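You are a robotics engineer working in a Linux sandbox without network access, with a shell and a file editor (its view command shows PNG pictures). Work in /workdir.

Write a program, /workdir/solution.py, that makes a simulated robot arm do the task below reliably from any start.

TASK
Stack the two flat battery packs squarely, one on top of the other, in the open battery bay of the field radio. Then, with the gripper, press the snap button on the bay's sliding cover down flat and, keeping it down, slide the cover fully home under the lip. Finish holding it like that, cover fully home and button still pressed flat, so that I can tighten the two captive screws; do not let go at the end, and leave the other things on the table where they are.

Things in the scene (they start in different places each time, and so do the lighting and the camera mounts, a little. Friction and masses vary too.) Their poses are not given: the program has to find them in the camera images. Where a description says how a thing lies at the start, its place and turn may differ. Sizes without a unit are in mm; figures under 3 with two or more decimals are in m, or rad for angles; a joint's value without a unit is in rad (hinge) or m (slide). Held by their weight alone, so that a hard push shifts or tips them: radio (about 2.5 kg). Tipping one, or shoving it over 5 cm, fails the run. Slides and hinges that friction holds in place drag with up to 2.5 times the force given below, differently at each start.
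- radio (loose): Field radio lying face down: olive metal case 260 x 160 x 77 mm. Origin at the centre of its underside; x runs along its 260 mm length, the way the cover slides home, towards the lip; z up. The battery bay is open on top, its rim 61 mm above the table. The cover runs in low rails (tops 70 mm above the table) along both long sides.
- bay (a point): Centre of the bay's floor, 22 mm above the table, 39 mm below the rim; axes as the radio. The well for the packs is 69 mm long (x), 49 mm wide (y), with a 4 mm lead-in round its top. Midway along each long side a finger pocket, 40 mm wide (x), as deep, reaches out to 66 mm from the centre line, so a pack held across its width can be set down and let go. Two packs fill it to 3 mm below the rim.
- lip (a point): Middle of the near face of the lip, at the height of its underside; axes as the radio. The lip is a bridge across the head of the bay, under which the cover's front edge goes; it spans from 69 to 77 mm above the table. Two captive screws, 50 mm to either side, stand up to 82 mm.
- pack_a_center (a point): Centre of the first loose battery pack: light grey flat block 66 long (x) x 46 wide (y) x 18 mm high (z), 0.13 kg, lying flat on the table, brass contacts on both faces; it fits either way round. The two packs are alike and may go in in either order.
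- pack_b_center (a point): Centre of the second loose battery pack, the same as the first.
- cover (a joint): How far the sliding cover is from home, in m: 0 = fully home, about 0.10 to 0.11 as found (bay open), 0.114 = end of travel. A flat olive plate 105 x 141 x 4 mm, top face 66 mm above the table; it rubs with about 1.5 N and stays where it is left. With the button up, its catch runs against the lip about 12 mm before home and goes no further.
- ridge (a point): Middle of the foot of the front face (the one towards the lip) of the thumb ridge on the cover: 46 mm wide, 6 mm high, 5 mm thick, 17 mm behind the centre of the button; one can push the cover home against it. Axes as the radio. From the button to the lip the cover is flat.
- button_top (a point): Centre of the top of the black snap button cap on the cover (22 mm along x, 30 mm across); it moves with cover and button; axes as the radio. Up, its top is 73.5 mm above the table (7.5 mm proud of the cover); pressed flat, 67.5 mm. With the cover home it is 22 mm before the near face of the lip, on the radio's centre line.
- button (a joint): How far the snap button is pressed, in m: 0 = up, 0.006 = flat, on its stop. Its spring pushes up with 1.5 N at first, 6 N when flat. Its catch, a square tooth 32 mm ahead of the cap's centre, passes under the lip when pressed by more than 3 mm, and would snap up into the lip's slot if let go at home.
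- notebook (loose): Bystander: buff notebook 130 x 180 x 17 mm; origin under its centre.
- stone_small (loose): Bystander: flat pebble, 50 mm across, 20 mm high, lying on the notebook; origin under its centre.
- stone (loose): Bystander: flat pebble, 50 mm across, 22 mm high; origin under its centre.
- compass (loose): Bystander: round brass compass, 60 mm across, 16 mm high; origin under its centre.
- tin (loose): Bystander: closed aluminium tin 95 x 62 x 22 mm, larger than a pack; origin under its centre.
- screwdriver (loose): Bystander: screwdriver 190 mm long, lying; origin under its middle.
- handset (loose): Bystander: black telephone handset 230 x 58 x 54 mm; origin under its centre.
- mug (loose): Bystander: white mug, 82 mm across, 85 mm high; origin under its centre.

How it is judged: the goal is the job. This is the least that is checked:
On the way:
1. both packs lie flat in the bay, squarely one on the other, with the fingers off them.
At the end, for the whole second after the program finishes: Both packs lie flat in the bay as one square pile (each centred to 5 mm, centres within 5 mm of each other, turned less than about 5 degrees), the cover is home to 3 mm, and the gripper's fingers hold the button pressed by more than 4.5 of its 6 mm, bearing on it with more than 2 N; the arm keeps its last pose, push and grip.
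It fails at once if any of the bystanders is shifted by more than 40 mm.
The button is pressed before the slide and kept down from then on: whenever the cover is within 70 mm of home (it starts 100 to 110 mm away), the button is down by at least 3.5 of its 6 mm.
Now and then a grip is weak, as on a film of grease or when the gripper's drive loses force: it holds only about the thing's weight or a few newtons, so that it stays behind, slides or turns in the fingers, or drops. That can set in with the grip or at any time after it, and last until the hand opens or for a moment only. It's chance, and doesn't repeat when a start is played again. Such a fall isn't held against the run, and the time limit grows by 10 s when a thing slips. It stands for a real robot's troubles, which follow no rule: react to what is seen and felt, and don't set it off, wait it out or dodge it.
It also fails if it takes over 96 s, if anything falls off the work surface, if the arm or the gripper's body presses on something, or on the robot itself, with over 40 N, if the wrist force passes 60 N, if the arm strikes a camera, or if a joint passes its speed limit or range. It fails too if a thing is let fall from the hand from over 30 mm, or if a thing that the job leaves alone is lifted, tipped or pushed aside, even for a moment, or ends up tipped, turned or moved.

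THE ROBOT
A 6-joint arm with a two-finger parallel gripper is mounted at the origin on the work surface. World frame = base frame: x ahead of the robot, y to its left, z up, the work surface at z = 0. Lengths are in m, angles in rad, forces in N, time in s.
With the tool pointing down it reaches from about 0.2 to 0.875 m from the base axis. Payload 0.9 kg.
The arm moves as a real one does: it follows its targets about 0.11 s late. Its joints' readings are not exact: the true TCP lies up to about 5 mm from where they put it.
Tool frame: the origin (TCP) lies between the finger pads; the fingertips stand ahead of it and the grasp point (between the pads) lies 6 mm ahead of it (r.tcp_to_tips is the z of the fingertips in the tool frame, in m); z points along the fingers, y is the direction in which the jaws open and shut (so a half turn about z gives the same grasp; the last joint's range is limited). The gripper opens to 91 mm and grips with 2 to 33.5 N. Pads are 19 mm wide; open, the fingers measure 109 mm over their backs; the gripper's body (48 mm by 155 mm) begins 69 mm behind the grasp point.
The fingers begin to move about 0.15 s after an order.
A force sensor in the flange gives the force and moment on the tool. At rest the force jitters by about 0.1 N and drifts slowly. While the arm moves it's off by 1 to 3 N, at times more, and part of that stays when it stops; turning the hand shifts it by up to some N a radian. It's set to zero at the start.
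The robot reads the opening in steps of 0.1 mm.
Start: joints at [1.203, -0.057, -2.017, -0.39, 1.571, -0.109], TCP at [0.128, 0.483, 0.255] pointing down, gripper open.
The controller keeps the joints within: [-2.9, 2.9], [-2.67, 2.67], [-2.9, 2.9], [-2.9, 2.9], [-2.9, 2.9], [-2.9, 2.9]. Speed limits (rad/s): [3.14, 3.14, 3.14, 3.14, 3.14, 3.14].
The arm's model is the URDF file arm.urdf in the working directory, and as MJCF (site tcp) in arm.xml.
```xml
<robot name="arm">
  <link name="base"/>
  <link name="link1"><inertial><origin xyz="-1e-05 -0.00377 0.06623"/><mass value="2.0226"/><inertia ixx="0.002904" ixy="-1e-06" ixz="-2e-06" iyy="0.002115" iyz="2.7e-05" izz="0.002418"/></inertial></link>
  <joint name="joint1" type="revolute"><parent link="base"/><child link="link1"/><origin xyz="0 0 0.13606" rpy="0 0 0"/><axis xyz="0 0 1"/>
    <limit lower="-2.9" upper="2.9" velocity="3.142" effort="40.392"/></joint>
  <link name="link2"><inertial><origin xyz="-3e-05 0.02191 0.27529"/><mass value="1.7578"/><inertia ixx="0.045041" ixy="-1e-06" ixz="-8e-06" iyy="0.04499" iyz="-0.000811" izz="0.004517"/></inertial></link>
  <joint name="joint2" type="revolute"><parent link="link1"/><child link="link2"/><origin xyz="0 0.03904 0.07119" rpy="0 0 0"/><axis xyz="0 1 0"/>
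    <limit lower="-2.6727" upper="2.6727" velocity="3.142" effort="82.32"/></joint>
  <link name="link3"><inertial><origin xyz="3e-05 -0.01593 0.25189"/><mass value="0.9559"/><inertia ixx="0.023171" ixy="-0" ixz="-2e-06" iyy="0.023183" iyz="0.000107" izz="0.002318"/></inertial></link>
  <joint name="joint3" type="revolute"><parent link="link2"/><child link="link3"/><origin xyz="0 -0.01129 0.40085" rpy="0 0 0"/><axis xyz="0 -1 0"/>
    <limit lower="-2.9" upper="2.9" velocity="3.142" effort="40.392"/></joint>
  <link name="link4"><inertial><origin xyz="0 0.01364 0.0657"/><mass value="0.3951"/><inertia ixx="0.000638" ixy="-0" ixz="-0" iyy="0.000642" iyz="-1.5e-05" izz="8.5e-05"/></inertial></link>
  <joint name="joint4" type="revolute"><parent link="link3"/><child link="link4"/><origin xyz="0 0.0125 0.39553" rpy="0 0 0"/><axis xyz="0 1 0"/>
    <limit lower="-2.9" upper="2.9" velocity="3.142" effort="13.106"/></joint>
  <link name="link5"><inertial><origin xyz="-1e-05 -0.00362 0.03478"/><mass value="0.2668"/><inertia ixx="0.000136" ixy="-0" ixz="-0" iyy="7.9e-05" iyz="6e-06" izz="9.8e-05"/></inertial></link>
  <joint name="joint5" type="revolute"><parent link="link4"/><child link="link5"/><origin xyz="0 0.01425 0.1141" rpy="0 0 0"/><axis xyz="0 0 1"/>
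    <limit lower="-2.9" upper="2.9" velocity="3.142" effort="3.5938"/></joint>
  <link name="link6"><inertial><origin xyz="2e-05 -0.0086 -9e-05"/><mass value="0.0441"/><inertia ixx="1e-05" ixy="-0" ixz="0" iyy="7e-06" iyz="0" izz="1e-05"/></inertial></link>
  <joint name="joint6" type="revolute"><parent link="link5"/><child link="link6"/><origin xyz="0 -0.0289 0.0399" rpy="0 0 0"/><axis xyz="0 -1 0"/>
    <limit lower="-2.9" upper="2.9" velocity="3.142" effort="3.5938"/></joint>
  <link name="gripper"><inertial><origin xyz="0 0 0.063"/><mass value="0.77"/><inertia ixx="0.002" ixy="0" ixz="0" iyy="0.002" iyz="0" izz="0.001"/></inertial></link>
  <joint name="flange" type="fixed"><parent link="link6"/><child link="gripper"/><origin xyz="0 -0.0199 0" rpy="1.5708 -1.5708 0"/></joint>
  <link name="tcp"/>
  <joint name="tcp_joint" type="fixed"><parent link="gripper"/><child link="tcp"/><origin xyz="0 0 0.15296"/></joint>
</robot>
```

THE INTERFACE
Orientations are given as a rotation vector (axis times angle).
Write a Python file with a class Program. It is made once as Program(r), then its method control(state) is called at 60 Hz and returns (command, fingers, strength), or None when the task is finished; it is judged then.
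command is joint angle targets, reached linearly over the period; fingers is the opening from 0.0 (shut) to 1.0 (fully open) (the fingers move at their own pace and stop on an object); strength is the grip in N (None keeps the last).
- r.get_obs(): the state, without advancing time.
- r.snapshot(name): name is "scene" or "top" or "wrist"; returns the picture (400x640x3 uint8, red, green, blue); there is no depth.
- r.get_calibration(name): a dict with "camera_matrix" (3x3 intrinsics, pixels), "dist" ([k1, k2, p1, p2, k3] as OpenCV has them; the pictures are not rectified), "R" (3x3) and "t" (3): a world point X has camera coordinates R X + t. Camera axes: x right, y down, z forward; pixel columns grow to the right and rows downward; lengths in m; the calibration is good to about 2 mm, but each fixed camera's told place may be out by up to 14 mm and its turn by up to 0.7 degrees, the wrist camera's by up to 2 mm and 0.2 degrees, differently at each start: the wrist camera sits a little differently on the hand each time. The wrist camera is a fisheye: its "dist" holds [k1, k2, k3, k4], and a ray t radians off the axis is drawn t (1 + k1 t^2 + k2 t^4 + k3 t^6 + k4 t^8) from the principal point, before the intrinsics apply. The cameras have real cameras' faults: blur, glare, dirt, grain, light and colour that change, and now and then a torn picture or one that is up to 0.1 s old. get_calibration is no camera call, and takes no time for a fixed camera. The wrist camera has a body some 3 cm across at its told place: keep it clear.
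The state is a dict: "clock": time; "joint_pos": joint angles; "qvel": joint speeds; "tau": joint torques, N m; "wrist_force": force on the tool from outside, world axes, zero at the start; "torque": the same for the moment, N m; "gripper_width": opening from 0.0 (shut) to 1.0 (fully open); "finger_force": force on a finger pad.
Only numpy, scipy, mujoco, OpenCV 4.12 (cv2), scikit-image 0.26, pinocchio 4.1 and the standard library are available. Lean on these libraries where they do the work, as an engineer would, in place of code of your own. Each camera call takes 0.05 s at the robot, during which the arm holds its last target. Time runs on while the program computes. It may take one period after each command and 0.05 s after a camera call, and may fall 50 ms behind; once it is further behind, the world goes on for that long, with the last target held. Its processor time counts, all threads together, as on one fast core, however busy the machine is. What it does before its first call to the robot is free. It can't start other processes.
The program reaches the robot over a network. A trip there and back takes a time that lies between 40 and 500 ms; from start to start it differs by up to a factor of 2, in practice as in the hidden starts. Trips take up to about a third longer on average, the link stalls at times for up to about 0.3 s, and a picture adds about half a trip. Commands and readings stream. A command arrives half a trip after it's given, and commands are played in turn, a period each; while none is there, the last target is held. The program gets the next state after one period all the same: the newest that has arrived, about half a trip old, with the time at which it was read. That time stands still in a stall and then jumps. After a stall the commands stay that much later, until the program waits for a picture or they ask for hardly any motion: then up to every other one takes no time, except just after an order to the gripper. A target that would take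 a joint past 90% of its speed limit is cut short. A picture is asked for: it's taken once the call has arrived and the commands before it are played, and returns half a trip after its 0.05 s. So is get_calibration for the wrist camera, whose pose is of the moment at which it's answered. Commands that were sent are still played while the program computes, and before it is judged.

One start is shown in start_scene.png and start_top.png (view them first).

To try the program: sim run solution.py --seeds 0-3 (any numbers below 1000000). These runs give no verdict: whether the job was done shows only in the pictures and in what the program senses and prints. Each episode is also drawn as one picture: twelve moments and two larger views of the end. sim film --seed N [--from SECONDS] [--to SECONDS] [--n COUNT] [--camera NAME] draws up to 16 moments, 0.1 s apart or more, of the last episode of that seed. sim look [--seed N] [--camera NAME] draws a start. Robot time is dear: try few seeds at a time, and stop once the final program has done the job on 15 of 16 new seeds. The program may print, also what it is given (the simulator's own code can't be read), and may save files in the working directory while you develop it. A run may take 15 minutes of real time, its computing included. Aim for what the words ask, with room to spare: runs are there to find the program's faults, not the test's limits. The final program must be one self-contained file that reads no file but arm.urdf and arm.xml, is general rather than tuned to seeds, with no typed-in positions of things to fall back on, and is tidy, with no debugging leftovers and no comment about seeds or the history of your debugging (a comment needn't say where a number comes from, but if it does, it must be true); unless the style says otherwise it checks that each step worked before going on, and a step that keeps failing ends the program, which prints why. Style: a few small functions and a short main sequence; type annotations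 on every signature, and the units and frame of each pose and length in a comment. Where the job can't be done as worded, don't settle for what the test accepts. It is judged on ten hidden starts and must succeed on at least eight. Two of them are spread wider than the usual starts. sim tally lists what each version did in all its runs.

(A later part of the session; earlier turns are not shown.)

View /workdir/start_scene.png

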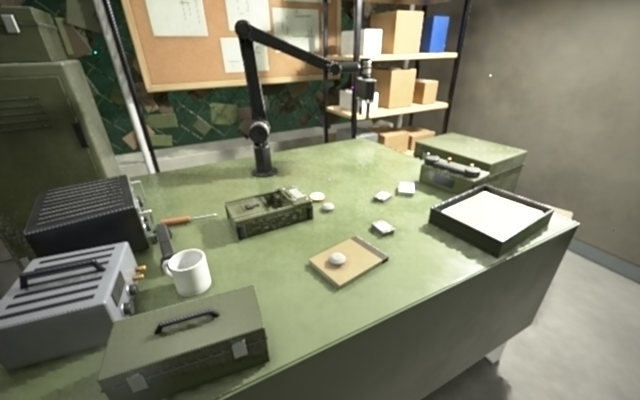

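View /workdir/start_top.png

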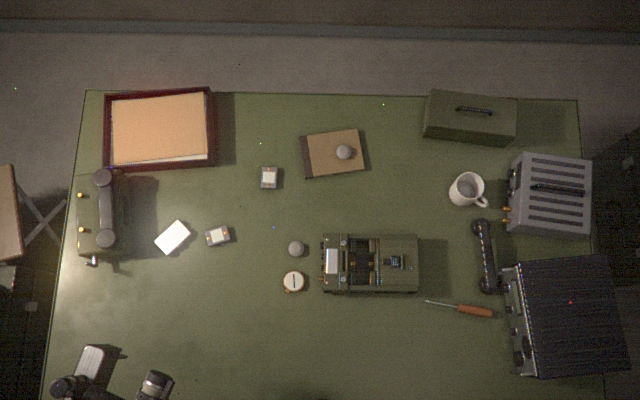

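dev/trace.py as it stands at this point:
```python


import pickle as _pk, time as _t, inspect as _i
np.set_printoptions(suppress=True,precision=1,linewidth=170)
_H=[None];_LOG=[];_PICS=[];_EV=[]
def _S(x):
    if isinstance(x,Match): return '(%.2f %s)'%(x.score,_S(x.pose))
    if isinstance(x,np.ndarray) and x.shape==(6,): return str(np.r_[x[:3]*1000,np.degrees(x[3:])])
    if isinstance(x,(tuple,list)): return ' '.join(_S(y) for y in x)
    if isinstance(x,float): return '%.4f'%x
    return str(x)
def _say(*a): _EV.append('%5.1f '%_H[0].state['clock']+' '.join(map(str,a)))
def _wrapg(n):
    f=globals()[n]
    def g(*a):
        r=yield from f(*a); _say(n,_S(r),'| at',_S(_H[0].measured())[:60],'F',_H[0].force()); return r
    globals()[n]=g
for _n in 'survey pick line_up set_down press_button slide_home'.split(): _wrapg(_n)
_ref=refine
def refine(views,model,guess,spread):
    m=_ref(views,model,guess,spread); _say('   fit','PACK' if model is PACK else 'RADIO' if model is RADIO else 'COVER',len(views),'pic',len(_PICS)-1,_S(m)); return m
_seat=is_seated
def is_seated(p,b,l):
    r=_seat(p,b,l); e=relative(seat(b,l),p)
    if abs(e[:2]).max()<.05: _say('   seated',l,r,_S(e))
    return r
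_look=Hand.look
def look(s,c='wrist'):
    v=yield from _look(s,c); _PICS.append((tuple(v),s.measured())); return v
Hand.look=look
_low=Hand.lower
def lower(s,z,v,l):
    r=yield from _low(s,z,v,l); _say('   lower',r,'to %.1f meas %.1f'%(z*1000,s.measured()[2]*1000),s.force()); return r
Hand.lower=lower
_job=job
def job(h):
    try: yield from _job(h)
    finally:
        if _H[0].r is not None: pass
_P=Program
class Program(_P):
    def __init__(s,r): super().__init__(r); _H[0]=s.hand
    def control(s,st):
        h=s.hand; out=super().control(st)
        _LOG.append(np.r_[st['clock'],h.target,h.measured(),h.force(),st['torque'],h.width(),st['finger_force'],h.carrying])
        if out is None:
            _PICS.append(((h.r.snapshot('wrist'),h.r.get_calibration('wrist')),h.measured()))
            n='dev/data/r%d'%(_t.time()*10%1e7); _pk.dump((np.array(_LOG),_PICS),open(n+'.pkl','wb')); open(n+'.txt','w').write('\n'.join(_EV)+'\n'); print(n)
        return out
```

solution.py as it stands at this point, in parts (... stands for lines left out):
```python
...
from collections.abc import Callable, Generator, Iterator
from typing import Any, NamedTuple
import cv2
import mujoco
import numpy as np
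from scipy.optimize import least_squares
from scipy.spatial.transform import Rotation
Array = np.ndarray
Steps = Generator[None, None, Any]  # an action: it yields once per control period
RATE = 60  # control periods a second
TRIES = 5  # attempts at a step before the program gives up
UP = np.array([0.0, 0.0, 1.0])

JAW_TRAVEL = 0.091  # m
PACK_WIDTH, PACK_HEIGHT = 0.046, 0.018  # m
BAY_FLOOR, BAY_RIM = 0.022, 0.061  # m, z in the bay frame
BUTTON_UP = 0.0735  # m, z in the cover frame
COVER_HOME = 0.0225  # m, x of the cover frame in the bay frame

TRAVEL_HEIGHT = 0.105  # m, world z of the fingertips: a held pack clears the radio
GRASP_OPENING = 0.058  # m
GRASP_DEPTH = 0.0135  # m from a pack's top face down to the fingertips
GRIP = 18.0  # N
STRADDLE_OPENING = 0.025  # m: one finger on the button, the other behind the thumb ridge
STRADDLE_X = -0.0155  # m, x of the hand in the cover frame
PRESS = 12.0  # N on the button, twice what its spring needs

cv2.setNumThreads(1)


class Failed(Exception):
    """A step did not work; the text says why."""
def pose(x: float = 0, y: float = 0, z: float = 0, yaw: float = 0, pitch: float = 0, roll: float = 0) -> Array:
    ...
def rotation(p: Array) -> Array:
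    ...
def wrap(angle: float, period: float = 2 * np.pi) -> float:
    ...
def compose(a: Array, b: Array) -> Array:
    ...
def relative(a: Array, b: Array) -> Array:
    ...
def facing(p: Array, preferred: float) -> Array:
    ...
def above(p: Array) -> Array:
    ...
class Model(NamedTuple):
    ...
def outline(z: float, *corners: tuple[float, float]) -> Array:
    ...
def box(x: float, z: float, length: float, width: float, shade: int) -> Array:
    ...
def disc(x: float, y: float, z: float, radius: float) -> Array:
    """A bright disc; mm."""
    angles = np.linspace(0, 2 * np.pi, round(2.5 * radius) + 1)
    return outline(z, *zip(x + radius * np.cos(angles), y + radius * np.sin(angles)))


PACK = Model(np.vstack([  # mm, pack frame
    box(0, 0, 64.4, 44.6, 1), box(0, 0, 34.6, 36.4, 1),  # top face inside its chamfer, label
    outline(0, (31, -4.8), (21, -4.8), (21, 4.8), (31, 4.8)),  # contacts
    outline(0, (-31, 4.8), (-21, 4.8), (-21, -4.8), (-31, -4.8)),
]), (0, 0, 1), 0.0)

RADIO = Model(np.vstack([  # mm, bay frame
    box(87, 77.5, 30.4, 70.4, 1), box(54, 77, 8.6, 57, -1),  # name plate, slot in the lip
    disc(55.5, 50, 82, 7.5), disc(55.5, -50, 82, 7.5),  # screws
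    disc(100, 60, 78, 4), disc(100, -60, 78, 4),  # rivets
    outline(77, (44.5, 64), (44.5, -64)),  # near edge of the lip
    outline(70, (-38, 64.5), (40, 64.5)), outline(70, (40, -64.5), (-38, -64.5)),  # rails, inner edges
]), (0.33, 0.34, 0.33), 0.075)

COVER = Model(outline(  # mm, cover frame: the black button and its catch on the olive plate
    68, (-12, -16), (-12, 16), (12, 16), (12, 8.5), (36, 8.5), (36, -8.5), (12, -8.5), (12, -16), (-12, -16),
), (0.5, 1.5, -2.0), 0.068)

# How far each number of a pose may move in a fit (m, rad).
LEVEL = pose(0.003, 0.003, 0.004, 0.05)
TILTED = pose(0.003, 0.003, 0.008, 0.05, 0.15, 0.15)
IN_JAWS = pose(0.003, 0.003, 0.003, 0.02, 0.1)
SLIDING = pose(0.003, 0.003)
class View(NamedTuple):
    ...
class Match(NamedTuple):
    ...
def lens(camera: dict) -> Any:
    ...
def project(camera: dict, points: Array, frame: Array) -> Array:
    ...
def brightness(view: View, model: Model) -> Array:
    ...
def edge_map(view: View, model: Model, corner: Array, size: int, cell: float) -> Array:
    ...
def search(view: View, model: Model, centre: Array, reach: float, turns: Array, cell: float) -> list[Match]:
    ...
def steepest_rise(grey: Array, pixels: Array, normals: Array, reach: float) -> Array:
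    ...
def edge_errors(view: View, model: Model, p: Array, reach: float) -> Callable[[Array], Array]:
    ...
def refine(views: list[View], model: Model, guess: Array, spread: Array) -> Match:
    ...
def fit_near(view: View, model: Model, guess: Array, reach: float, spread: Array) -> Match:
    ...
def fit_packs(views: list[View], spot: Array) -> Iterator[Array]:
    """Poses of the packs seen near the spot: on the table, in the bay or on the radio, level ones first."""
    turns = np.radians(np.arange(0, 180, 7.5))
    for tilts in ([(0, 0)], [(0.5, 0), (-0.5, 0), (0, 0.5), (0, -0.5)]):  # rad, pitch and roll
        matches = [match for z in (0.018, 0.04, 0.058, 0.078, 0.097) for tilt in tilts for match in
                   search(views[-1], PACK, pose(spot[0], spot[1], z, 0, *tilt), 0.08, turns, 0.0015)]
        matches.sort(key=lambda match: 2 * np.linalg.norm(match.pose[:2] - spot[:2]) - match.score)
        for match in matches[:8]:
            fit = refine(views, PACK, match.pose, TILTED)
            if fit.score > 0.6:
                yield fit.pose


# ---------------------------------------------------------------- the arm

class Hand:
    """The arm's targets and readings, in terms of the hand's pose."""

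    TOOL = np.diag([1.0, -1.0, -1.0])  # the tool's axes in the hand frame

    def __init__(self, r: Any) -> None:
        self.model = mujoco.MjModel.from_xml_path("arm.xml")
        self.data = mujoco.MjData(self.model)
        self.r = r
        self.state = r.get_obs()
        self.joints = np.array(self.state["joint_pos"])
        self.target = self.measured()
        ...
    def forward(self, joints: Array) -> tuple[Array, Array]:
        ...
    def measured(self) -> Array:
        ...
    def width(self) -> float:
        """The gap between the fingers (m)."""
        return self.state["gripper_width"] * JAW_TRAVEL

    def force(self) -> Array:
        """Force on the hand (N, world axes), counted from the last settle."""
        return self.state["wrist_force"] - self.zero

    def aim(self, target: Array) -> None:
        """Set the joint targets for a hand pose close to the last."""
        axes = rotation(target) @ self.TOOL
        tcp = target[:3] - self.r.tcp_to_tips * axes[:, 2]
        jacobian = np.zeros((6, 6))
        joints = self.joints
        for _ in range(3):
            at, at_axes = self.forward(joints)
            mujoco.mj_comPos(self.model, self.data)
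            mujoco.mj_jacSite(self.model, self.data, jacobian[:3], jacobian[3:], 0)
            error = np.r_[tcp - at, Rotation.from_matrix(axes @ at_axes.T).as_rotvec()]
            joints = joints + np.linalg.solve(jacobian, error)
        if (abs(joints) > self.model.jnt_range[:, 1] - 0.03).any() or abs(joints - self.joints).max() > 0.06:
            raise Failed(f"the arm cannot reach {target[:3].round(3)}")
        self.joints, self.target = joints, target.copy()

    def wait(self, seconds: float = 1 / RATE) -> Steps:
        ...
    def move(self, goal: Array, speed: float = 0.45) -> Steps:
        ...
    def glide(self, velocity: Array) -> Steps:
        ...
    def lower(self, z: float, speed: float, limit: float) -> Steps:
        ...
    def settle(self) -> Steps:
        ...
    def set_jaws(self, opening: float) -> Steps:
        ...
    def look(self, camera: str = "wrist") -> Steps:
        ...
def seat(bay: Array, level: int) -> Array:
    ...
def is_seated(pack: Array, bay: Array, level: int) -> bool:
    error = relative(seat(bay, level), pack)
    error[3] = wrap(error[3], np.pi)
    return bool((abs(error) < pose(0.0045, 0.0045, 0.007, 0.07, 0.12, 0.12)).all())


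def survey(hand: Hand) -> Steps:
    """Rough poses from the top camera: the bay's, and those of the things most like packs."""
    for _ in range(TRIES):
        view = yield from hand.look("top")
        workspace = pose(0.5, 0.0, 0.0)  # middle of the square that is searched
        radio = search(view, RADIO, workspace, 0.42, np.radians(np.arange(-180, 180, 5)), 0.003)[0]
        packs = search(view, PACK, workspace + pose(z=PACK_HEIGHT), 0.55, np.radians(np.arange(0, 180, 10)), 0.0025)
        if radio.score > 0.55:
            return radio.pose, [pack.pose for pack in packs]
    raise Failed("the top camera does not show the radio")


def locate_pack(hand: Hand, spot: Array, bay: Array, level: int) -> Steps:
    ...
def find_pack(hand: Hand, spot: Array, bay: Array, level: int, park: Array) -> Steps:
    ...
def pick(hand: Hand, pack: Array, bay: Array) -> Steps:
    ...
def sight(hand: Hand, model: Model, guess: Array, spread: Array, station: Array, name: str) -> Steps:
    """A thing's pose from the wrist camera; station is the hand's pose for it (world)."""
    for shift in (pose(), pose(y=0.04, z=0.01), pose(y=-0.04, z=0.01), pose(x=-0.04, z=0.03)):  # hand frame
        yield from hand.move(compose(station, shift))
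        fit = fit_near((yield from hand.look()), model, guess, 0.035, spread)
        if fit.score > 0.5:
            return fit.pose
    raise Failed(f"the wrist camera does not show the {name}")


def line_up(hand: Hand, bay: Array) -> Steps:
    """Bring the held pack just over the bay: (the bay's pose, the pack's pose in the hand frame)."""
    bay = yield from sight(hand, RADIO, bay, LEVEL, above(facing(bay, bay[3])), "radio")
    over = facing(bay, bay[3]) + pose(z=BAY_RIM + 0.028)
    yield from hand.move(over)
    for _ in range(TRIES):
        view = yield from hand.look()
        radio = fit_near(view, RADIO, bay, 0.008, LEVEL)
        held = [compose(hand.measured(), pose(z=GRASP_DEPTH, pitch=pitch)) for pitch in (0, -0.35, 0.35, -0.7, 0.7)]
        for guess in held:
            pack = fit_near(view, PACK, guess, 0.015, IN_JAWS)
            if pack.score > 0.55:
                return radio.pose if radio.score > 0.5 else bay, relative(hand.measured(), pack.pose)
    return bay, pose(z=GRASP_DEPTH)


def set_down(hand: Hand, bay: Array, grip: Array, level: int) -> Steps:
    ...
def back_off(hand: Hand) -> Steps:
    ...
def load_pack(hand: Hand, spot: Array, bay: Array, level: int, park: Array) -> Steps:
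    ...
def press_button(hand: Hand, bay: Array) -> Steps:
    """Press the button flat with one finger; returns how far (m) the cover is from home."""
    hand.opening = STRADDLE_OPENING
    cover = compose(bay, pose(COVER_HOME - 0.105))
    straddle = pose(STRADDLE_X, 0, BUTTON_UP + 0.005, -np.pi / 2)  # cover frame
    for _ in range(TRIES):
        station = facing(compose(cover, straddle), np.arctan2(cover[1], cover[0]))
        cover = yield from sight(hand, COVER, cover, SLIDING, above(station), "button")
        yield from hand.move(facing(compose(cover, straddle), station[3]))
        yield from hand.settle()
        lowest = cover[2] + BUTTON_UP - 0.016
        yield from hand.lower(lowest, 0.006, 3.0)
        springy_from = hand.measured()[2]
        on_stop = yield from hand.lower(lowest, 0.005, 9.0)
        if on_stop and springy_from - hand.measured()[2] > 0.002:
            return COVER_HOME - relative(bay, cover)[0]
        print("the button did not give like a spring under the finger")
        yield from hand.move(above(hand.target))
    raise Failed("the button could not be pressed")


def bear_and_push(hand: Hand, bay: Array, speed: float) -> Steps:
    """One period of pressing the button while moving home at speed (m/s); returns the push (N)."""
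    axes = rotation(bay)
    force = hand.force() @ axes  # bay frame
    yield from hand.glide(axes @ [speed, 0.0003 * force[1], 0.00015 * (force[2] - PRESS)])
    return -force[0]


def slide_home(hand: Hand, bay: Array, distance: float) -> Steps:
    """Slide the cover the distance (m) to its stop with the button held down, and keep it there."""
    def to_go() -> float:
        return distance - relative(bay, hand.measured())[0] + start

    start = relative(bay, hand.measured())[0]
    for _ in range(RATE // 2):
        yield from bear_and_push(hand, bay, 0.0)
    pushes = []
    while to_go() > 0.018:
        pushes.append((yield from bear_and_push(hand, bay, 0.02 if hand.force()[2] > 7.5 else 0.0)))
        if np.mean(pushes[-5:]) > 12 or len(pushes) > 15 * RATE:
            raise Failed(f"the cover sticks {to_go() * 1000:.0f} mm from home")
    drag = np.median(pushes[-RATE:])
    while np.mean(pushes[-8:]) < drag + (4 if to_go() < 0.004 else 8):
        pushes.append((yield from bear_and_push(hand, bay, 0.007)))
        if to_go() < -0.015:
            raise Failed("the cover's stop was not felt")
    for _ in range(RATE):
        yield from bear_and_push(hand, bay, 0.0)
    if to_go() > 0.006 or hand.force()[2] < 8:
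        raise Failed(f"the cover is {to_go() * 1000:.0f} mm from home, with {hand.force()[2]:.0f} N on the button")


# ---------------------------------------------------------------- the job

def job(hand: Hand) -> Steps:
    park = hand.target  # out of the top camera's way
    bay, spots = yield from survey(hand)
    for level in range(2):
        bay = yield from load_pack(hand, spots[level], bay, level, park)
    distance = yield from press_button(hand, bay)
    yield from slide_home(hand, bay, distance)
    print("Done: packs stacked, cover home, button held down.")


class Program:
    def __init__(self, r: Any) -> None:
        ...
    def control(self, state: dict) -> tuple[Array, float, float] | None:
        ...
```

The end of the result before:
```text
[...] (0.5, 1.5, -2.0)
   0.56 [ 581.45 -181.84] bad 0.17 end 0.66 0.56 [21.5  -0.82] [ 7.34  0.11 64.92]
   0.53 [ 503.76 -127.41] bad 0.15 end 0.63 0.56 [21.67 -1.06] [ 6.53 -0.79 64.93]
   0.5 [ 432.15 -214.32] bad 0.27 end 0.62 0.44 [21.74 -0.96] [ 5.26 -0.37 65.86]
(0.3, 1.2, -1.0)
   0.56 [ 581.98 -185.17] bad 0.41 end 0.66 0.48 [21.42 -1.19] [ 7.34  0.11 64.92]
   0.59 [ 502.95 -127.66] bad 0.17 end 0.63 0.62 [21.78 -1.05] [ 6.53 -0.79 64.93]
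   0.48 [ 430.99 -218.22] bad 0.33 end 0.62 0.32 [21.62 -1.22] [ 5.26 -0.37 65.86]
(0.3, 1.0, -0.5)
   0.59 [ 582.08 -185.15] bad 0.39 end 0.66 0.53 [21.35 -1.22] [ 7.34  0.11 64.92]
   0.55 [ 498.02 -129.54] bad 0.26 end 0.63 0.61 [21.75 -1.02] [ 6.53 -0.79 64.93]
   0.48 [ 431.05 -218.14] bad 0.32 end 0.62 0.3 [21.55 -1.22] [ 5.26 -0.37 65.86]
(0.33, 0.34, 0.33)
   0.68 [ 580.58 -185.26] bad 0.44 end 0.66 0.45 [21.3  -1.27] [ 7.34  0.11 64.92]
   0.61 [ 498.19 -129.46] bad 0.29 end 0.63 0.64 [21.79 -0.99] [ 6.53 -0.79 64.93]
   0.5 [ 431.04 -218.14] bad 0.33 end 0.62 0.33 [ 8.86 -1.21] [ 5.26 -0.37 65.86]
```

```bash
cd /workdir; python - <<'E'
s=open('solution.py').read()
def rep(a,b):
    global s
    assert s.count(a)==1,(a,s.count(a)); s=s.replace(a,b)
rep("COVER_HOME = 0.0225 ","COVER_HOME = 0.022 ")
rep("PRESS = 12.0  # N on the button, twice what its spring needs","PRESS = 16.0  # N on the button: well over its spring's 6 N, and it steadies the radio on the table")
rep('''lie near

''','''lie near
    enough: float  # the least score of a fit that is believed

''')
rep("]), (0, 0, 1), 0.0)","]), colour=(0, 0, 1), height=0.0, enough=0.55)")
rep("]), (0.33, 0.34, 0.33), 0.075)","]), colour=(0.33, 0.34, 0.33), height=0.075, enough=0.5)")
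rep("), (0.5, 1.5, -2.0), 0.068)","), colour=(0.5, 1.5, -2.0), height=0.068, enough=0.35)")
rep("if fit.score > 0.6:","if fit.score > PACK.enough:")
rep("if fit.score > 0.5:","if fit.score > model.enough:")
rep("if pack.score > 0.55:","if pack.score > PACK.enough:")
rep("radio.pose if radio.score > 0.5 else","radio.pose if radio.score > RADIO.enough else")
rep("        if radio.score > 0.55:","        if radio.score > RADIO.enough:")
rep("0.07, 0.12, 0.12)","0.07, 0.15, 0.15)")
rep('''in the hand frame

    def __init__''','''in the hand frame
    STIFFNESS = np.array([280.0, 2800.0, 700.0, 330.0, 85.0, 85.0])  # N m/rad, rough, per joint

    def __init__''')
rep('''    def aim(self''','''    def jacobian(self) -> Array:
        """World-frame Jacobian of the TCP, at the joint angles last given to forward."""
        jacobian = np.zeros((6, 6))
        mujoco.mj_comPos(self.model, self.data)
        mujoco.mj_jacSite(self.model, self.data, jacobian[:3], jacobian[3:], 0)
        return jacobian

    def compliance(self) -> Array:
        """How far the hand gives way to a force (m/N, 3 x 3, world axes)."""
        self.forward(self.joints)
        linear = self.jacobian()[:3]
        return linear / self.STIFFNESS @ linear.T

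    def aim(self''')
rep('''        jacobian = np.zeros((6, 6))
        joints = self.joints
''','''        joints = self.joints
''')
rep('''            mujoco.mj_comPos(self.model, self.data)
            mujoco.mj_jacSite(self.model, self.data, jacobian[:3], jacobian[3:], 0)
            error''','''            error''')
rep("np.linalg.solve(jacobian, error)","np.linalg.solve(self.jacobian(), error)")
rep("on_stop = yield from hand.lower(lowest, 0.005, 9.0)","on_stop = yield from hand.lower(lowest, 0.004, 8.0)")
a=s.index("def bear_and_push"); b=s.index("# ---------------------------------------------------------------- the job")
s=s[:a]+'''def bear(hand: Hand, bay: Array, speed: float = 0.0, push: float | None = None) -> Steps:
    """One period of pressing the button, while moving home at speed (m/s) or pushing that way (N).

    Returns the push that is felt (N)."""
    axes = rotation(bay)
    force = hand.force() @ axes  # bay frame
    excess = [0.0 if push is None else force[0] + push, force[1], force[2] - PRESS]
    yield from hand.glide(speed * axes[:, 0] + 1.1 * hand.compliance() @ axes @ excess)
    return -force[0]


def hold(hand: Hand, bay: Array, push: float, seconds: float) -> Steps:
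    """Keep the button pressed and push (N) towards home."""
    for _ in range(round(seconds * RATE)):
        yield from bear(hand, bay, push=push)


def hand_x(hand: Hand, bay: Array) -> float:
    """The hand's x (m) in the bay frame."""
    return relative(bay, hand.measured())[0]


def slide(hand: Hand, bay: Array, goal: float) -> Steps:
    """Slide the cover until the hand's x in the bay frame is goal (m); returns its drag (N)."""
    pushes = []
    while hand_x(hand, bay) < goal:
        pushes.append((yield from bear(hand, bay, 0.018 if hand.force()[2] > 8 else 0.0)))
        if np.mean(pushes[-8:]) > 10 or len(pushes) > 15 * RATE:
            raise Failed("the cover sticks on its way home")
    return float(np.median(pushes[-RATE // 2:]))


def creep(hand: Hand, bay: Array, limit: float, push: float) -> Steps:
    """Slide slowly until push (N) is felt (True) or the hand's x in the bay frame is limit (m)."""
    pushes = [0.0] * 10
    while np.mean(pushes[-10:]) < push:
        if hand_x(hand, bay) > limit:
            return False
        pushes.append((yield from bear(hand, bay, 0.005)))
    return True


def gap_to_home(view: View, bay: Array) -> float | None:
    """How far (m) the picture shows the cover to be from home; None if it does not show that."""
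    radio = fit_near(view, RADIO, bay, 0.015, LEVEL)
    cover = fit_near(view, COVER, compose(radio.pose, pose(COVER_HOME)), 0.015, SLIDING)
    if radio.score < 0.8 * RADIO.enough or cover.score < COVER.enough:
        return None
    return COVER_HOME - relative(radio.pose, cover.pose)[0]


def close_cover(hand: Hand, bay: Array, distance: float) -> Steps:
    """Slide the cover the distance (m) to its stop, gently enough to leave the radio in place."""
    home = hand_x(hand, bay) + distance  # m, the hand's x in the bay frame
    yield from hold(hand, bay, 2.0, 1.3)
    drag = yield from slide(hand, bay, home - 0.014)
    for attempt in range(TRIES):
        stopped = yield from creep(hand, bay, home + 0.004 + 0.002 * attempt, drag + 1.5 + attempt)
        yield from hold(hand, bay, drag + 1.0, 0.8)
        gap = gap_to_home((yield from hand.look()), bay)
        is_home = gap < 0.002 if gap is not None else stopped and hand_x(hand, bay) > home - 0.004
        if is_home and hand.force()[2] > 10:
            return
    raise Failed("the cover does not go fully home with the button held down")


'''+s[b:]
rep("yield from slide_home(hand, bay, distance)","yield from close_cover(hand, bay, distance)")
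open('solution.py','w').write(s)
t=open('dev/trace.py').read().replace("slide_home","slide creep close_cover")
t=t.replace("_look=Hand.look","_gap=gap_to_home\ndef gap_to_home(v,b):\n    r=_gap(v,b); _say('gap',r); return r\n_look=Hand.look")
open('dev/trace.py','w').write(t)
E
cat > dev/go.sh <<'E'
cd /workdir; cat solution.py dev/trace.py $2 > dev/traced.py; sim run dev/traced.py --seeds $1 | tee dev/last.txt | grep -v drawn
E
bash dev/go.sh 4-7; for f in $(grep -o 'dev/data/r[0-9]*' dev/last.txt); do echo $f; grep -v "lower False" $f.txt | cut -c1-150; done
```

```text
seed 4: ran (74.88 s, 2.58 s of it while the program computed)
  peaks (forces smoothed over 0.04 s; joint_speed as a share of its limit): {'wrist_N': 20.61, 'joint_speed': 0.57}
  printed:
    pack 1: the pack slipped out of the fingers
    Done: packs stacked, cover home, button held down.
    dev/data/r2238701
seed 5: ran (55.11 s, 1.82 s of it while the program computed)
  peaks (forces smoothed over 0.04 s; joint_speed as a share of its limit): {'wrist_N': 18.52, 'joint_speed': 0.59}
  printed:
    Done: packs stacked, cover home, button held down.
    dev/data/r2238419
seed 6: ran (70.16 s, 2.29 s of it while the program computed)
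  peaks (forces smoothed over 0.04 s; joint_speed as a share of its limit): {'wrist_N': 17.53, 'joint_speed': 0.6}
  printed:
    Done: packs stacked, cover home, button held down.
    dev/data/r2238600
seed 7: ran (75.48 s, 2.63 s of it while the program computed)
  peaks (forces smoothed over 0.04 s; joint_speed as a share of its limit): {'wrist_N': 18.07, 'joint_speed': 0.59}
  printed:
    pack 1: the fingers shut to 22 mm, not on a pack's width
    Done: packs stacked, cover home, button held down.
    dev/data/r2238667
4 run
dev/data/r2238701
  0.5 survey [575. -24.   0.  70.   0.   0.] [502.5 190.   18.   60.    0.    0. ] [560.  382.5  18.   70.    0.    0. ] [ 82.5 467.5  18.  160.    0.
  5.1    fit PACK 2 pic 2 (0.71 [510.7 194.6  17.6  62.8  -3.2  -1.1])
 12.3    fit PACK 2 pic 4 (0.88 [510.3 194.2  16.3  62.8  -2.1  -1.7])
 16.9 pick None | at [509.6 194.   75.3  62.8   0.1   0.1] F [-0.3  0.4 -0.4]
 18.5    fit RADIO 1 pic 5 (0.85 [587.3 -20.9  -1.4  71.6   0.    0. ])
 19.5    fit RADIO 1 pic 6 (0.80 [587.5 -21.3  -1.3  71.5   0.    0. ])
 19.5    fit PACK 1 pic 6 (0.75 [587.4 -22.   98.6  71.8   1.1   0. ])
 19.5 line_up [587.5 -21.3  -1.3  71.5   0.    0. ] [-1.5 -0.6 11.   0.2  1.1  0. ] | at [587.4 -20.3  87.5  71.6  -0.    0. ] F [-0.2 -0.4 -1. ]
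 23.3    lower True to 15.6 meas 24.7 [-1.3  0.5  3.4]
 24.4 set_down None | at [587.  -20.2  90.8  71.2   0.1  -0. ] F [0.4 0.  0.9]
 26.3    fit PACK 2 pic 8 (0.69 [587.9 -19.9  31.6  70.8   1.1   2.8])
 26.3    seated 0 False [ 1.4 -0.  -7.  -0.6  1.1  2.8]
 29.7    lower True to 18.2 meas 21.8 [-2.   0.2  5.2]
 30.7 pick None | at [585.7 -19.4  87.   70.8   0.1   0.3] F [-1.1  0.5 -0.4]
 31.4    fit RADIO 1 pic 9 (0.89 [588.6 -21.5  -0.9  70.7   0.    0. ])
 32.3    fit RADIO 1 pic 10 (0.81 [588.3 -20.7  -1.7  70.8   0.    0. ])
 32.3    fit PACK 1 pic 10 (0.77 [589.  -22.4 102.1  70.6  -2.2  -0. ])
 32.3 line_up [588.3 -20.7  -1.7  70.8   0.    0. ] [-1.  -0.6 13.8 -0.2 -2.1 -0. ] | at [588.8 -21.3  88.3  70.8  -0.   -0. ] F [-0.5  0.  -1.4]
 36.1    lower True to 12.5 meas 22.1 [-0.1  0.4  3.2]
 37.3 set_down None | at [586.8 -20.4  22.3  70.9   0.1   0.2] F [-0.4  0.5  0.4]
 39.3    fit PACK 2 pic 12 (0.59 [589.  -19.8  36.2  71.7   6.7  -0.4])
 39.3    seated 0 True [ 1.  -0.4 -2.1  1.   6.7 -0.4]
 43.4    fit PACK 2 pic 14 (0.88 [565.7 388.5  15.   70.3   0.2   0.7])
 48.4 pick None | at [565.1 387.9  88.4  70.3   0.1   0.1] F [ 0.3  0.5 -1.5]
 50.7    fit RADIO 1 pic 15 (0.85 [588.5 -21.   -1.1  70.8   0.    0. ])
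 51.5    fit RADIO 1 pic 16 (0.80 [588.3 -20.8  -1.7  70.7   0.    0. ])
 51.5    fit PACK 1 pic 16 (0.78 [589.4 -20.6 102.   70.9  -0.1   0. ])
 51.5 line_up [588.3 -20.8  -1.7  70.7   0.    0. ] [ 0.2 -0.8 14.1  0.  -0.1  0. ] | at [588.6 -20.6  87.9  70.8  -0.    0. ] F [ 0.5  0.2 -1.5]
 54.1    lower True to 30.2 meas 41.3 [-2.7  0.   3.2]
 55.2 set_down None | at [586.9 -21.8  88.8  70.7   0.2   0. ] F [ 0.3 -1.   0.5]
 57.1    fit PACK 2 pic 18 (0.84 [589.4 -19.9  59.4  69.9  -4.5   2.4])
 57.1    seated 0 False [ 1.2 -0.7 21.1 -0.8 -4.5  2.4]
 57.1    seated 1 True [ 1.2 -0.7  3.1 -0.8 -4.5  2.4]
 59.5    fit COVER 1 pic 19 (0.61 [ 560.  -105.8   -1.7   70.7    0.     0. ])
 61.6    lower True to 55.8 meas 70.8 [-0.8 -0.8  3.4]
 62.7    lower True to 55.8 meas 66.8 [-3.7  0.4  8.2]
 62.7 press_button 0.1115 | at [ 555.6 -120.1   66.8  -19.2   -0.1    0. ] F [-3.7  0.4  8.2]
 69.7 slide 3.4397 | at [587.7 -27.9  66.3 -19.5  -1.5  -0.2] F [-1.  -3.2 15. ]
 71.8 creep True | at [591.7 -17.2  66.1 -19.6  -1.5  -0.4] F [-2.9 -4.8 17.2]
 73.2    fit RADIO 1 pic 20 (0.59 [588.4 -24.1  -0.4  71.    0.    0. ])
 73.2    fit COVER 1 pic 20 (0.44 [596.3  -3.8  -0.4  71.    0.    0. ])
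 73.2 gap 0.00026674135374158553
 73.2 close_cover None | at [591.8 -17.2  66.1 -19.6  -1.5  -0.5] F [-3.4 -4.9 18.4]
dev/data/r2238419
  0.5 survey [ 614. -111.    0.   80.    0.    0.] [410.  317.5  18.   90.    0.    0. ] [567.5 302.5  18.  150.    0.    0. ] [ 620.  -432.5   18.   
  4.5    fit PACK 2 pic 2 (0.82 [409.4 322.8  18.5  91.8  -0.2  -0.3])
  8.9 pick None | at [408.7 322.4  87.7  91.8   0.1   0.1] F [ 0.  -0.1 -0.8]
 11.5    fit RADIO 1 pic 3 (0.78 [ 619.5 -104.3    0.1   80.6    0.     0. ])
 12.4    fit RADIO 1 pic 4 (0.76 [ 619.6 -104.4   -0.2   80.6    0.     0. ])
 12.4    fit PACK 1 pic 4 (0.73 [ 620.4 -106.1   98.4   80.3   -0.     0. ])
 12.4 line_up [ 619.6 -104.4   -0.2   80.6    0.     0. ] [-2.2 -1.2  9.4 -0.3 -0.  -0. ] | at [ 619.6 -103.7   89.    80.6   -0.     0. ] F [ 0.  -0.
 16.4    lower True to 18.4 meas 26.9 [-2.   0.3  3.2]
 17.6 set_down None | at [ 617.6 -101.7   67.1   80.9   -0.     0.2] F [-1.  -0.4  1.7]
 19.5    fit PACK 2 pic 6 (0.67 [ 620.8 -103.2   32.9   79.8    1.5    3.1])
 19.5    seated 0 True [ 1.4 -0.9 -7.  -0.7  1.5  3.1]
 23.6    fit PACK 2 pic 8 (0.92 [563.7 312.5  16.6 155.9  -0.7  -0.4])
 28.4 pick None | at [562.7 313.2  88.9 156.   -0.2  -0.1] F [ 1.4 -0.1 -0.2]
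 30.8    fit RADIO 1 pic 9 (0.84 [ 619.7 -104.3   -0.1   80.6    0.     0. ])
 31.7    fit RADIO 1 pic 10 (0.76 [ 619.5 -103.9   -0.3   80.6    0.     0. ])
 31.7    fit PACK 1 pic 10 (0.72 [ 621.1 -104.4  101.7   80.6   -0.8    0. ])
 31.7 line_up [ 619.5 -103.9   -0.3   80.6    0.     0. ] [ 0.1 -1.4 12.9  0.1 -0.8  0. ] | at [ 619.8 -104.2   88.8   80.6   -0.     0. ] F [ 0.9  1.
 34.5    lower True to 32.7 meas 43.0 [-0.9  0.5  3.1]
 35.8 set_down None | at [ 616.7 -103.7   68.    80.5   -0.2    0.2] F [-0.4  0.4  0.1]
 37.8    fit PACK 2 pic 12 (0.90 [ 620.7 -103.5   57.1   80.8   -1.4    1.1])
 37.8    seated 0 False [ 0.6 -1.1 17.5  0.2 -1.4  1.1]
 37.8    seated 1 True [ 0.6 -1.1 -0.5  0.2 -1.4  1.1]
 40.2    fit COVER 1 pic 13 (0.47 [ 607.4 -188.3   -0.3   80.6    0.     0. ])
 42.5    lower True to 57.2 meas 70.4 [-2.   1.1  3. ]
 43.5    lower True to 57.2 meas 66.9 [-4.7  1.8  8. ]
 43.5 press_button 0.1073 | at [ 605.7 -203.4   66.9   -9.3   -0.1   -0. ] F [-4.7  1.8  8. ]
 50.4 slide 3.6296 | at [ 620.5 -111.2   66.3   -9.8   -1.5   -0.8] F [-2.3 -3.  18. ]
 52.0 creep True | at [ 621.9 -102.    66.3   -9.9   -1.5   -0.9] F [-2.7 -5.  16.7]
 53.5    fit RADIO 1 pic 14 (0.61 [ 620.3 -108.6   -1.    81.     0.     0. ])
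 53.5    fit COVER 1 pic 14 (0.47 [624.5 -87.9  -1.   81.    0.    0. ])
 53.5 gap 0.0008434813016402094
 53.5 close_cover None | at [ 621.9 -102.    66.3   -9.8   -1.5   -1. ] F [-2.4 -4.8 16.7]
dev/data/r2238600
  0.5 survey [ 497. -171.    0.   85.    0.    0.] [517.5 270.   18.  150.    0.    0. ] [427.5 345.   18.   30.    0.    0. ] [512.5 -85.   18.    0.
  5.2    fit PACK 2 pic 2 (0.94 [519.7 280.8  18.8 145.4  -1.5   0.9])
  9.8 pick None | at [518.8 280.8  91.9 145.5  -0.    0.1] F [-0.3 -0.6 -0.8]
 12.2    fit RADIO 1 pic 3 (0.92 [ 499.8 -159.6    1.4   84.9    0.     0. ])
 13.1    fit RADIO 1 pic 4 (0.84 [ 499.4 -160.     1.3   84.9    0.     0. ])
 13.1    fit PACK 1 pic 4 (0.79 [ 501.2 -160.   101.5   85.5    0.3   -0. ])
 13.1 line_up [ 499.4 -160.     1.3   84.9    0.     0. ] [-1.4 -1.1 11.1  0.5  0.4  0. ] | at [ 500.3 -158.6   90.5   85.    -0.1   -0. ] F [ 2.6  0.
 16.9    lower True to 18.2 meas 27.2 [-0.7  0.4  3.1]
 18.2 set_down None | at [ 496.2 -159.1   49.    84.3    0.1    0.3] F [-0.1 -0.3 -0.6]
 20.1    fit PACK 2 pic 6 (0.74 [ 500.  -158.8   37.5   85.3    9.6    3.1])
 20.1    seated 0 False [ 1.3 -0.5 -3.8  0.4  9.6  3.1]
 24.4 pick None | at [ 498.7 -159.6   91.4   85.3   -0.     0.1] F [-0.4  0.1 -1.2]
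 25.1    fit RADIO 1 pic 7 (0.85 [ 499.8 -160.2    2.1   85.     0.     0. ])
 26.0    fit RADIO 1 pic 8 (0.87 [ 499.4 -159.8    1.    84.9    0.     0. ])
 26.0    fit PACK 1 pic 8 (0.78 [ 500.9 -159.4  107.4   84.7    2.1   -0. ])
 26.0 line_up [ 499.4 -159.8    1.    84.9    0.     0. ] [ 1.7 -1.  16.1 -0.2  2.1  0. ] | at [ 499.7 -161.    91.3   84.9    0.    -0. ] F [ 0.3 -0.
 29.4    lower True to 12.9 meas 23.8 [-1.5  0.   3.1]
 30.6 set_down None | at [ 497.4 -162.4   92.7   85.     0.2    0.1] F [-0.2 -1.5  2.1]
 32.4    fit PACK 2 pic 10 (0.79 [ 500.2 -160.4   40.7   83.9   -3.     3.1])
 32.4    seated 0 True [-0.6 -0.9 -0.2 -1.  -3.   3.1]
 36.8    fit PACK 2 pic 12 (0.93 [430.2 352.7  16.8  35.7   0.5   1.2])
 41.3 pick None | at [429.3 352.   75.9  35.6   0.2  -0. ] F [-0.   0.1 -1.6]
 44.1    fit RADIO 1 pic 13 (0.88 [ 499.4 -160.1    1.4   84.9    0.     0. ])
 44.9    fit RADIO 1 pic 14 (0.84 [ 499.3 -160.1    1.2   84.9    0.     0. ])
 44.9    fit PACK 1 pic 14 (0.79 [ 500.8 -158.6  104.8   85.3    2.2   -0. ])
 44.9 line_up [ 499.3 -160.1    1.2   84.9    0.     0. ] [ 1.2 -1.  14.4  0.3  2.3  0. ] | at [ 499.7 -159.7   90.4   84.9   -0.    -0. ] F [-1.7  1.
 48.2    lower True to 32.8 meas 43.1 [-1.8  0.7  7.3]
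 49.5 set_down None | at [ 496.4 -160.1   54.7   84.6   -0.1    0.3] F [-0.5  0.6  1. ]
 51.3    fit PACK 2 pic 16 (0.87 [ 500.2 -160.5   58.7   84.2   -1.6    0.2])
 51.3    seated 0 False [-0.4 -0.9 17.5 -0.7 -1.6  0.2]
 51.3    seated 1 True [-0.4 -0.9 -0.5 -0.7 -1.6  0.2]
 53.7    fit COVER 1 pic 17 (0.50 [ 490.8 -253.     1.2   84.9    0.     0. ])
 56.2    lower True to 58.7 meas 71.3 [-1.5  0.8  3.3]
 57.5    lower True to 58.7 meas 66.9 [-4.3  2.4  8.2]
 57.5 press_button 0.1153 | at [ 490.1 -268.2   66.9   -5.    -0.1   -0. ] F [-4.3  2.4  8.2]
 64.9 slide 1.9277 | at [ 498.9 -167.2   66.4   -5.4   -1.2   -0.9] F [-1.5 -1.8 17. ]
 67.0 creep True | at [ 499.8 -154.9   66.4   -5.4   -1.3   -1. ] F [ 0.2 -4.3 15.5]
 68.4    fit RADIO 1 pic 18 (0.63 [ 499.2 -163.     2.2   85.2    0.     0. ])
 68.4    fit COVER 1 pic 18 (0.33 [ 502.9 -142.2    2.2   85.2    0.     0. ])
 68.4 gap None
 68.4 close_cover None | at [ 499.7 -154.9   66.4   -5.4   -1.3   -1.1] F [ 0.8 -3.8 15.2]
dev/data/r2238667
  0.5 survey [587. -60.   0.  75.   0.   0.] [432.5  82.5  18.   50.    0.    0. ] [560. 130.  18.  40.   0.   0.] [ 87.5 467.5  18.  120.    0.    0.
  5.4    fit PACK 2 pic 2 (0.92 [430.1  87.3  17.7  51.4  -0.4   0.3])
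 10.0 pick None | at [428.9  87.4  81.1  51.5   0.2   0.1] F [ 0.9  0.3 -1.1]
 12.0    fit RADIO 1 pic 3 (0.87 [586.3 -54.5   0.7  78.1   0.    0. ])
 13.0    fit RADIO 1 pic 4 (0.83 [585.9 -54.6   0.2  78.1   0.    0. ])
 13.0    fit PACK 1 pic 4 (0.70 [586.5 -54.2 102.9  78.1  -0.5   0. ])
 13.0 line_up [585.9 -54.6   0.2  78.1   0.    0. ] [-0.3 -0.2 13.2 -0.1 -0.4 -0. ] | at [586.4 -53.9  89.7  78.2  -0.1   0. ] F [-0.2  0.9 -1.5]
 16.5    lower True to 15.0 meas 26.3 [-0.2  0.3  3.5]
 17.7 set_down None | at [584.4 -56.2  72.6  78.1   0.3   0.1] F [ 0.5 -0.7  1. ]
 19.8    fit PACK 2 pic 6 (0.50 [586.6 -56.7  12.   78.5   4.    0.3])
 19.8    fit PACK 2 pic 6 (0.51 [583.2 -69.3  36.4  77.4  -7.8   2.8])
 19.8    fit PACK 2 pic 6 (0.59 [587.6 -51.4  51.4  76.3  -1.3 -15.1])
 19.8    seated 0 False [  3.5  -1.   11.1  -1.7  -1.3 -15.1]
 26.7    fit PACK 2 pic 8 (0.69 [600.5 -57.5  35.9  75.4  -0.8   1.7])
 26.7    seated 0 False [  0.2 -14.9  -4.3  -2.7  -0.8   1.7]
 31.4 pick None | at [598.7 -57.1  78.2  75.4   0.1   0.3] F [-0.1  0.2  0. ]
 32.4    fit RADIO 1 pic 9 (0.86 [599.7 -56.9   0.3  76.    0.    0. ])
 33.4    fit RADIO 1 pic 10 (0.84 [600.4 -54.    0.6  76.2   0.    0. ])
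 33.4    fit PACK 1 pic 10 (0.74 [599.5 -57.6 105.5  76.9   0.3  -0. ])
 33.4 line_up [600.4 -54.    0.6  76.2   0.    0. ] [-0.8  0.  16.1  0.9  0.4  0. ] | at [599.8 -56.8  89.4  76.   -0.1  -0. ] F [ 0.5 -0.3 -1.2]
 37.0    lower True to 12.5 meas 22.1 [-2.9 -4.9  3.4]
 38.1 set_down None | at [599.4 -53.   81.3  75.3   0.1   0.1] F [0.5 0.4 1.4]
 40.2    fit PACK 2 pic 12 (0.66 [601.4 -54.9  41.9  75.7   0.2   0.6])
 40.2    seated 0 True [-0.7 -1.2  1.3 -0.5  0.2  0.6]
 43.8    fit PACK 2 pic 14 (0.81 [556.3 136.8  16.1  37.9  -0.1   0.8])
 48.4 pick None | at [554.9 136.7  69.4  37.9   0.2   0.1] F [-1.9  0.5 -0.9]
 50.1    fit RADIO 1 pic 15 (0.87 [600.7 -56.4   0.6  75.9   0.    0. ])
 51.1    fit RADIO 1 pic 16 (0.80 [600.1 -57.2   0.1  75.8   0.    0. ])
 51.1    fit PACK 1 pic 16 (0.72 [600.7 -57.2 103.7  76.8   2.   -0. ])
 51.1 line_up [600.1 -57.2   0.1  75.8   0.    0. ] [ 0.8  0.  14.2  0.9  1.7 -0. ] | at [600.5 -58.1  89.5  75.9   0.2  -0. ] F [-0.5  1.2 -1.3]
 54.1    lower True to 31.9 meas 42.5 [-1.   0.6  3.1]
 55.2 set_down None | at [598.3 -58.   61.5  74.9   0.    0.3] F [-0.2  0.2  0. ]
 57.3    fit PACK 2 pic 18 (0.82 [600.7 -57.4  55.2  75.2  -0.1   1.9])
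 57.3    seated 0 False [-0.  -0.7 15.  -0.6 -0.1  1.9]
 57.3    seated 1 True [-0.  -0.7 -3.  -0.6 -0.1  1.9]
 59.7    fit COVER 1 pic 19 (0.53 [ 579.4 -138.5    0.1   75.8    0.     0. ])
 62.2    lower True to 57.6 meas 71.5 [-0.9  0.3  3.2]
 63.3    lower True to 57.6 meas 66.9 [-3.4  1.3  8.5]
 63.3 press_button 0.1059 | at [ 576.3 -153.5   66.9  -14.1   -0.1    0. ] F [-3.4  1.3  8.5]
 70.1 slide 3.9956 | at [598.5 -64.4  66.3 -14.7  -1.5  -0.5] F [-1.1 -4.  15.9]
 72.2 creep True | at [602.  -51.1  66.2 -14.7  -1.5  -0.6] F [-2.1 -5.9 16.5]
 73.7    fit RADIO 1 pic 20 (0.64 [601.  -58.4   1.8  76.1   0.    0. ])
 73.7    fit COVER 1 pic 20 (0.32 [607.5 -37.8   1.8  76.1   0.    0. ])
 73.7 gap None
 73.7 close_cover None | at [602.1 -51.1  66.2 -14.7  -1.5  -0.7] F [-2.7 -5.  17. ]
```

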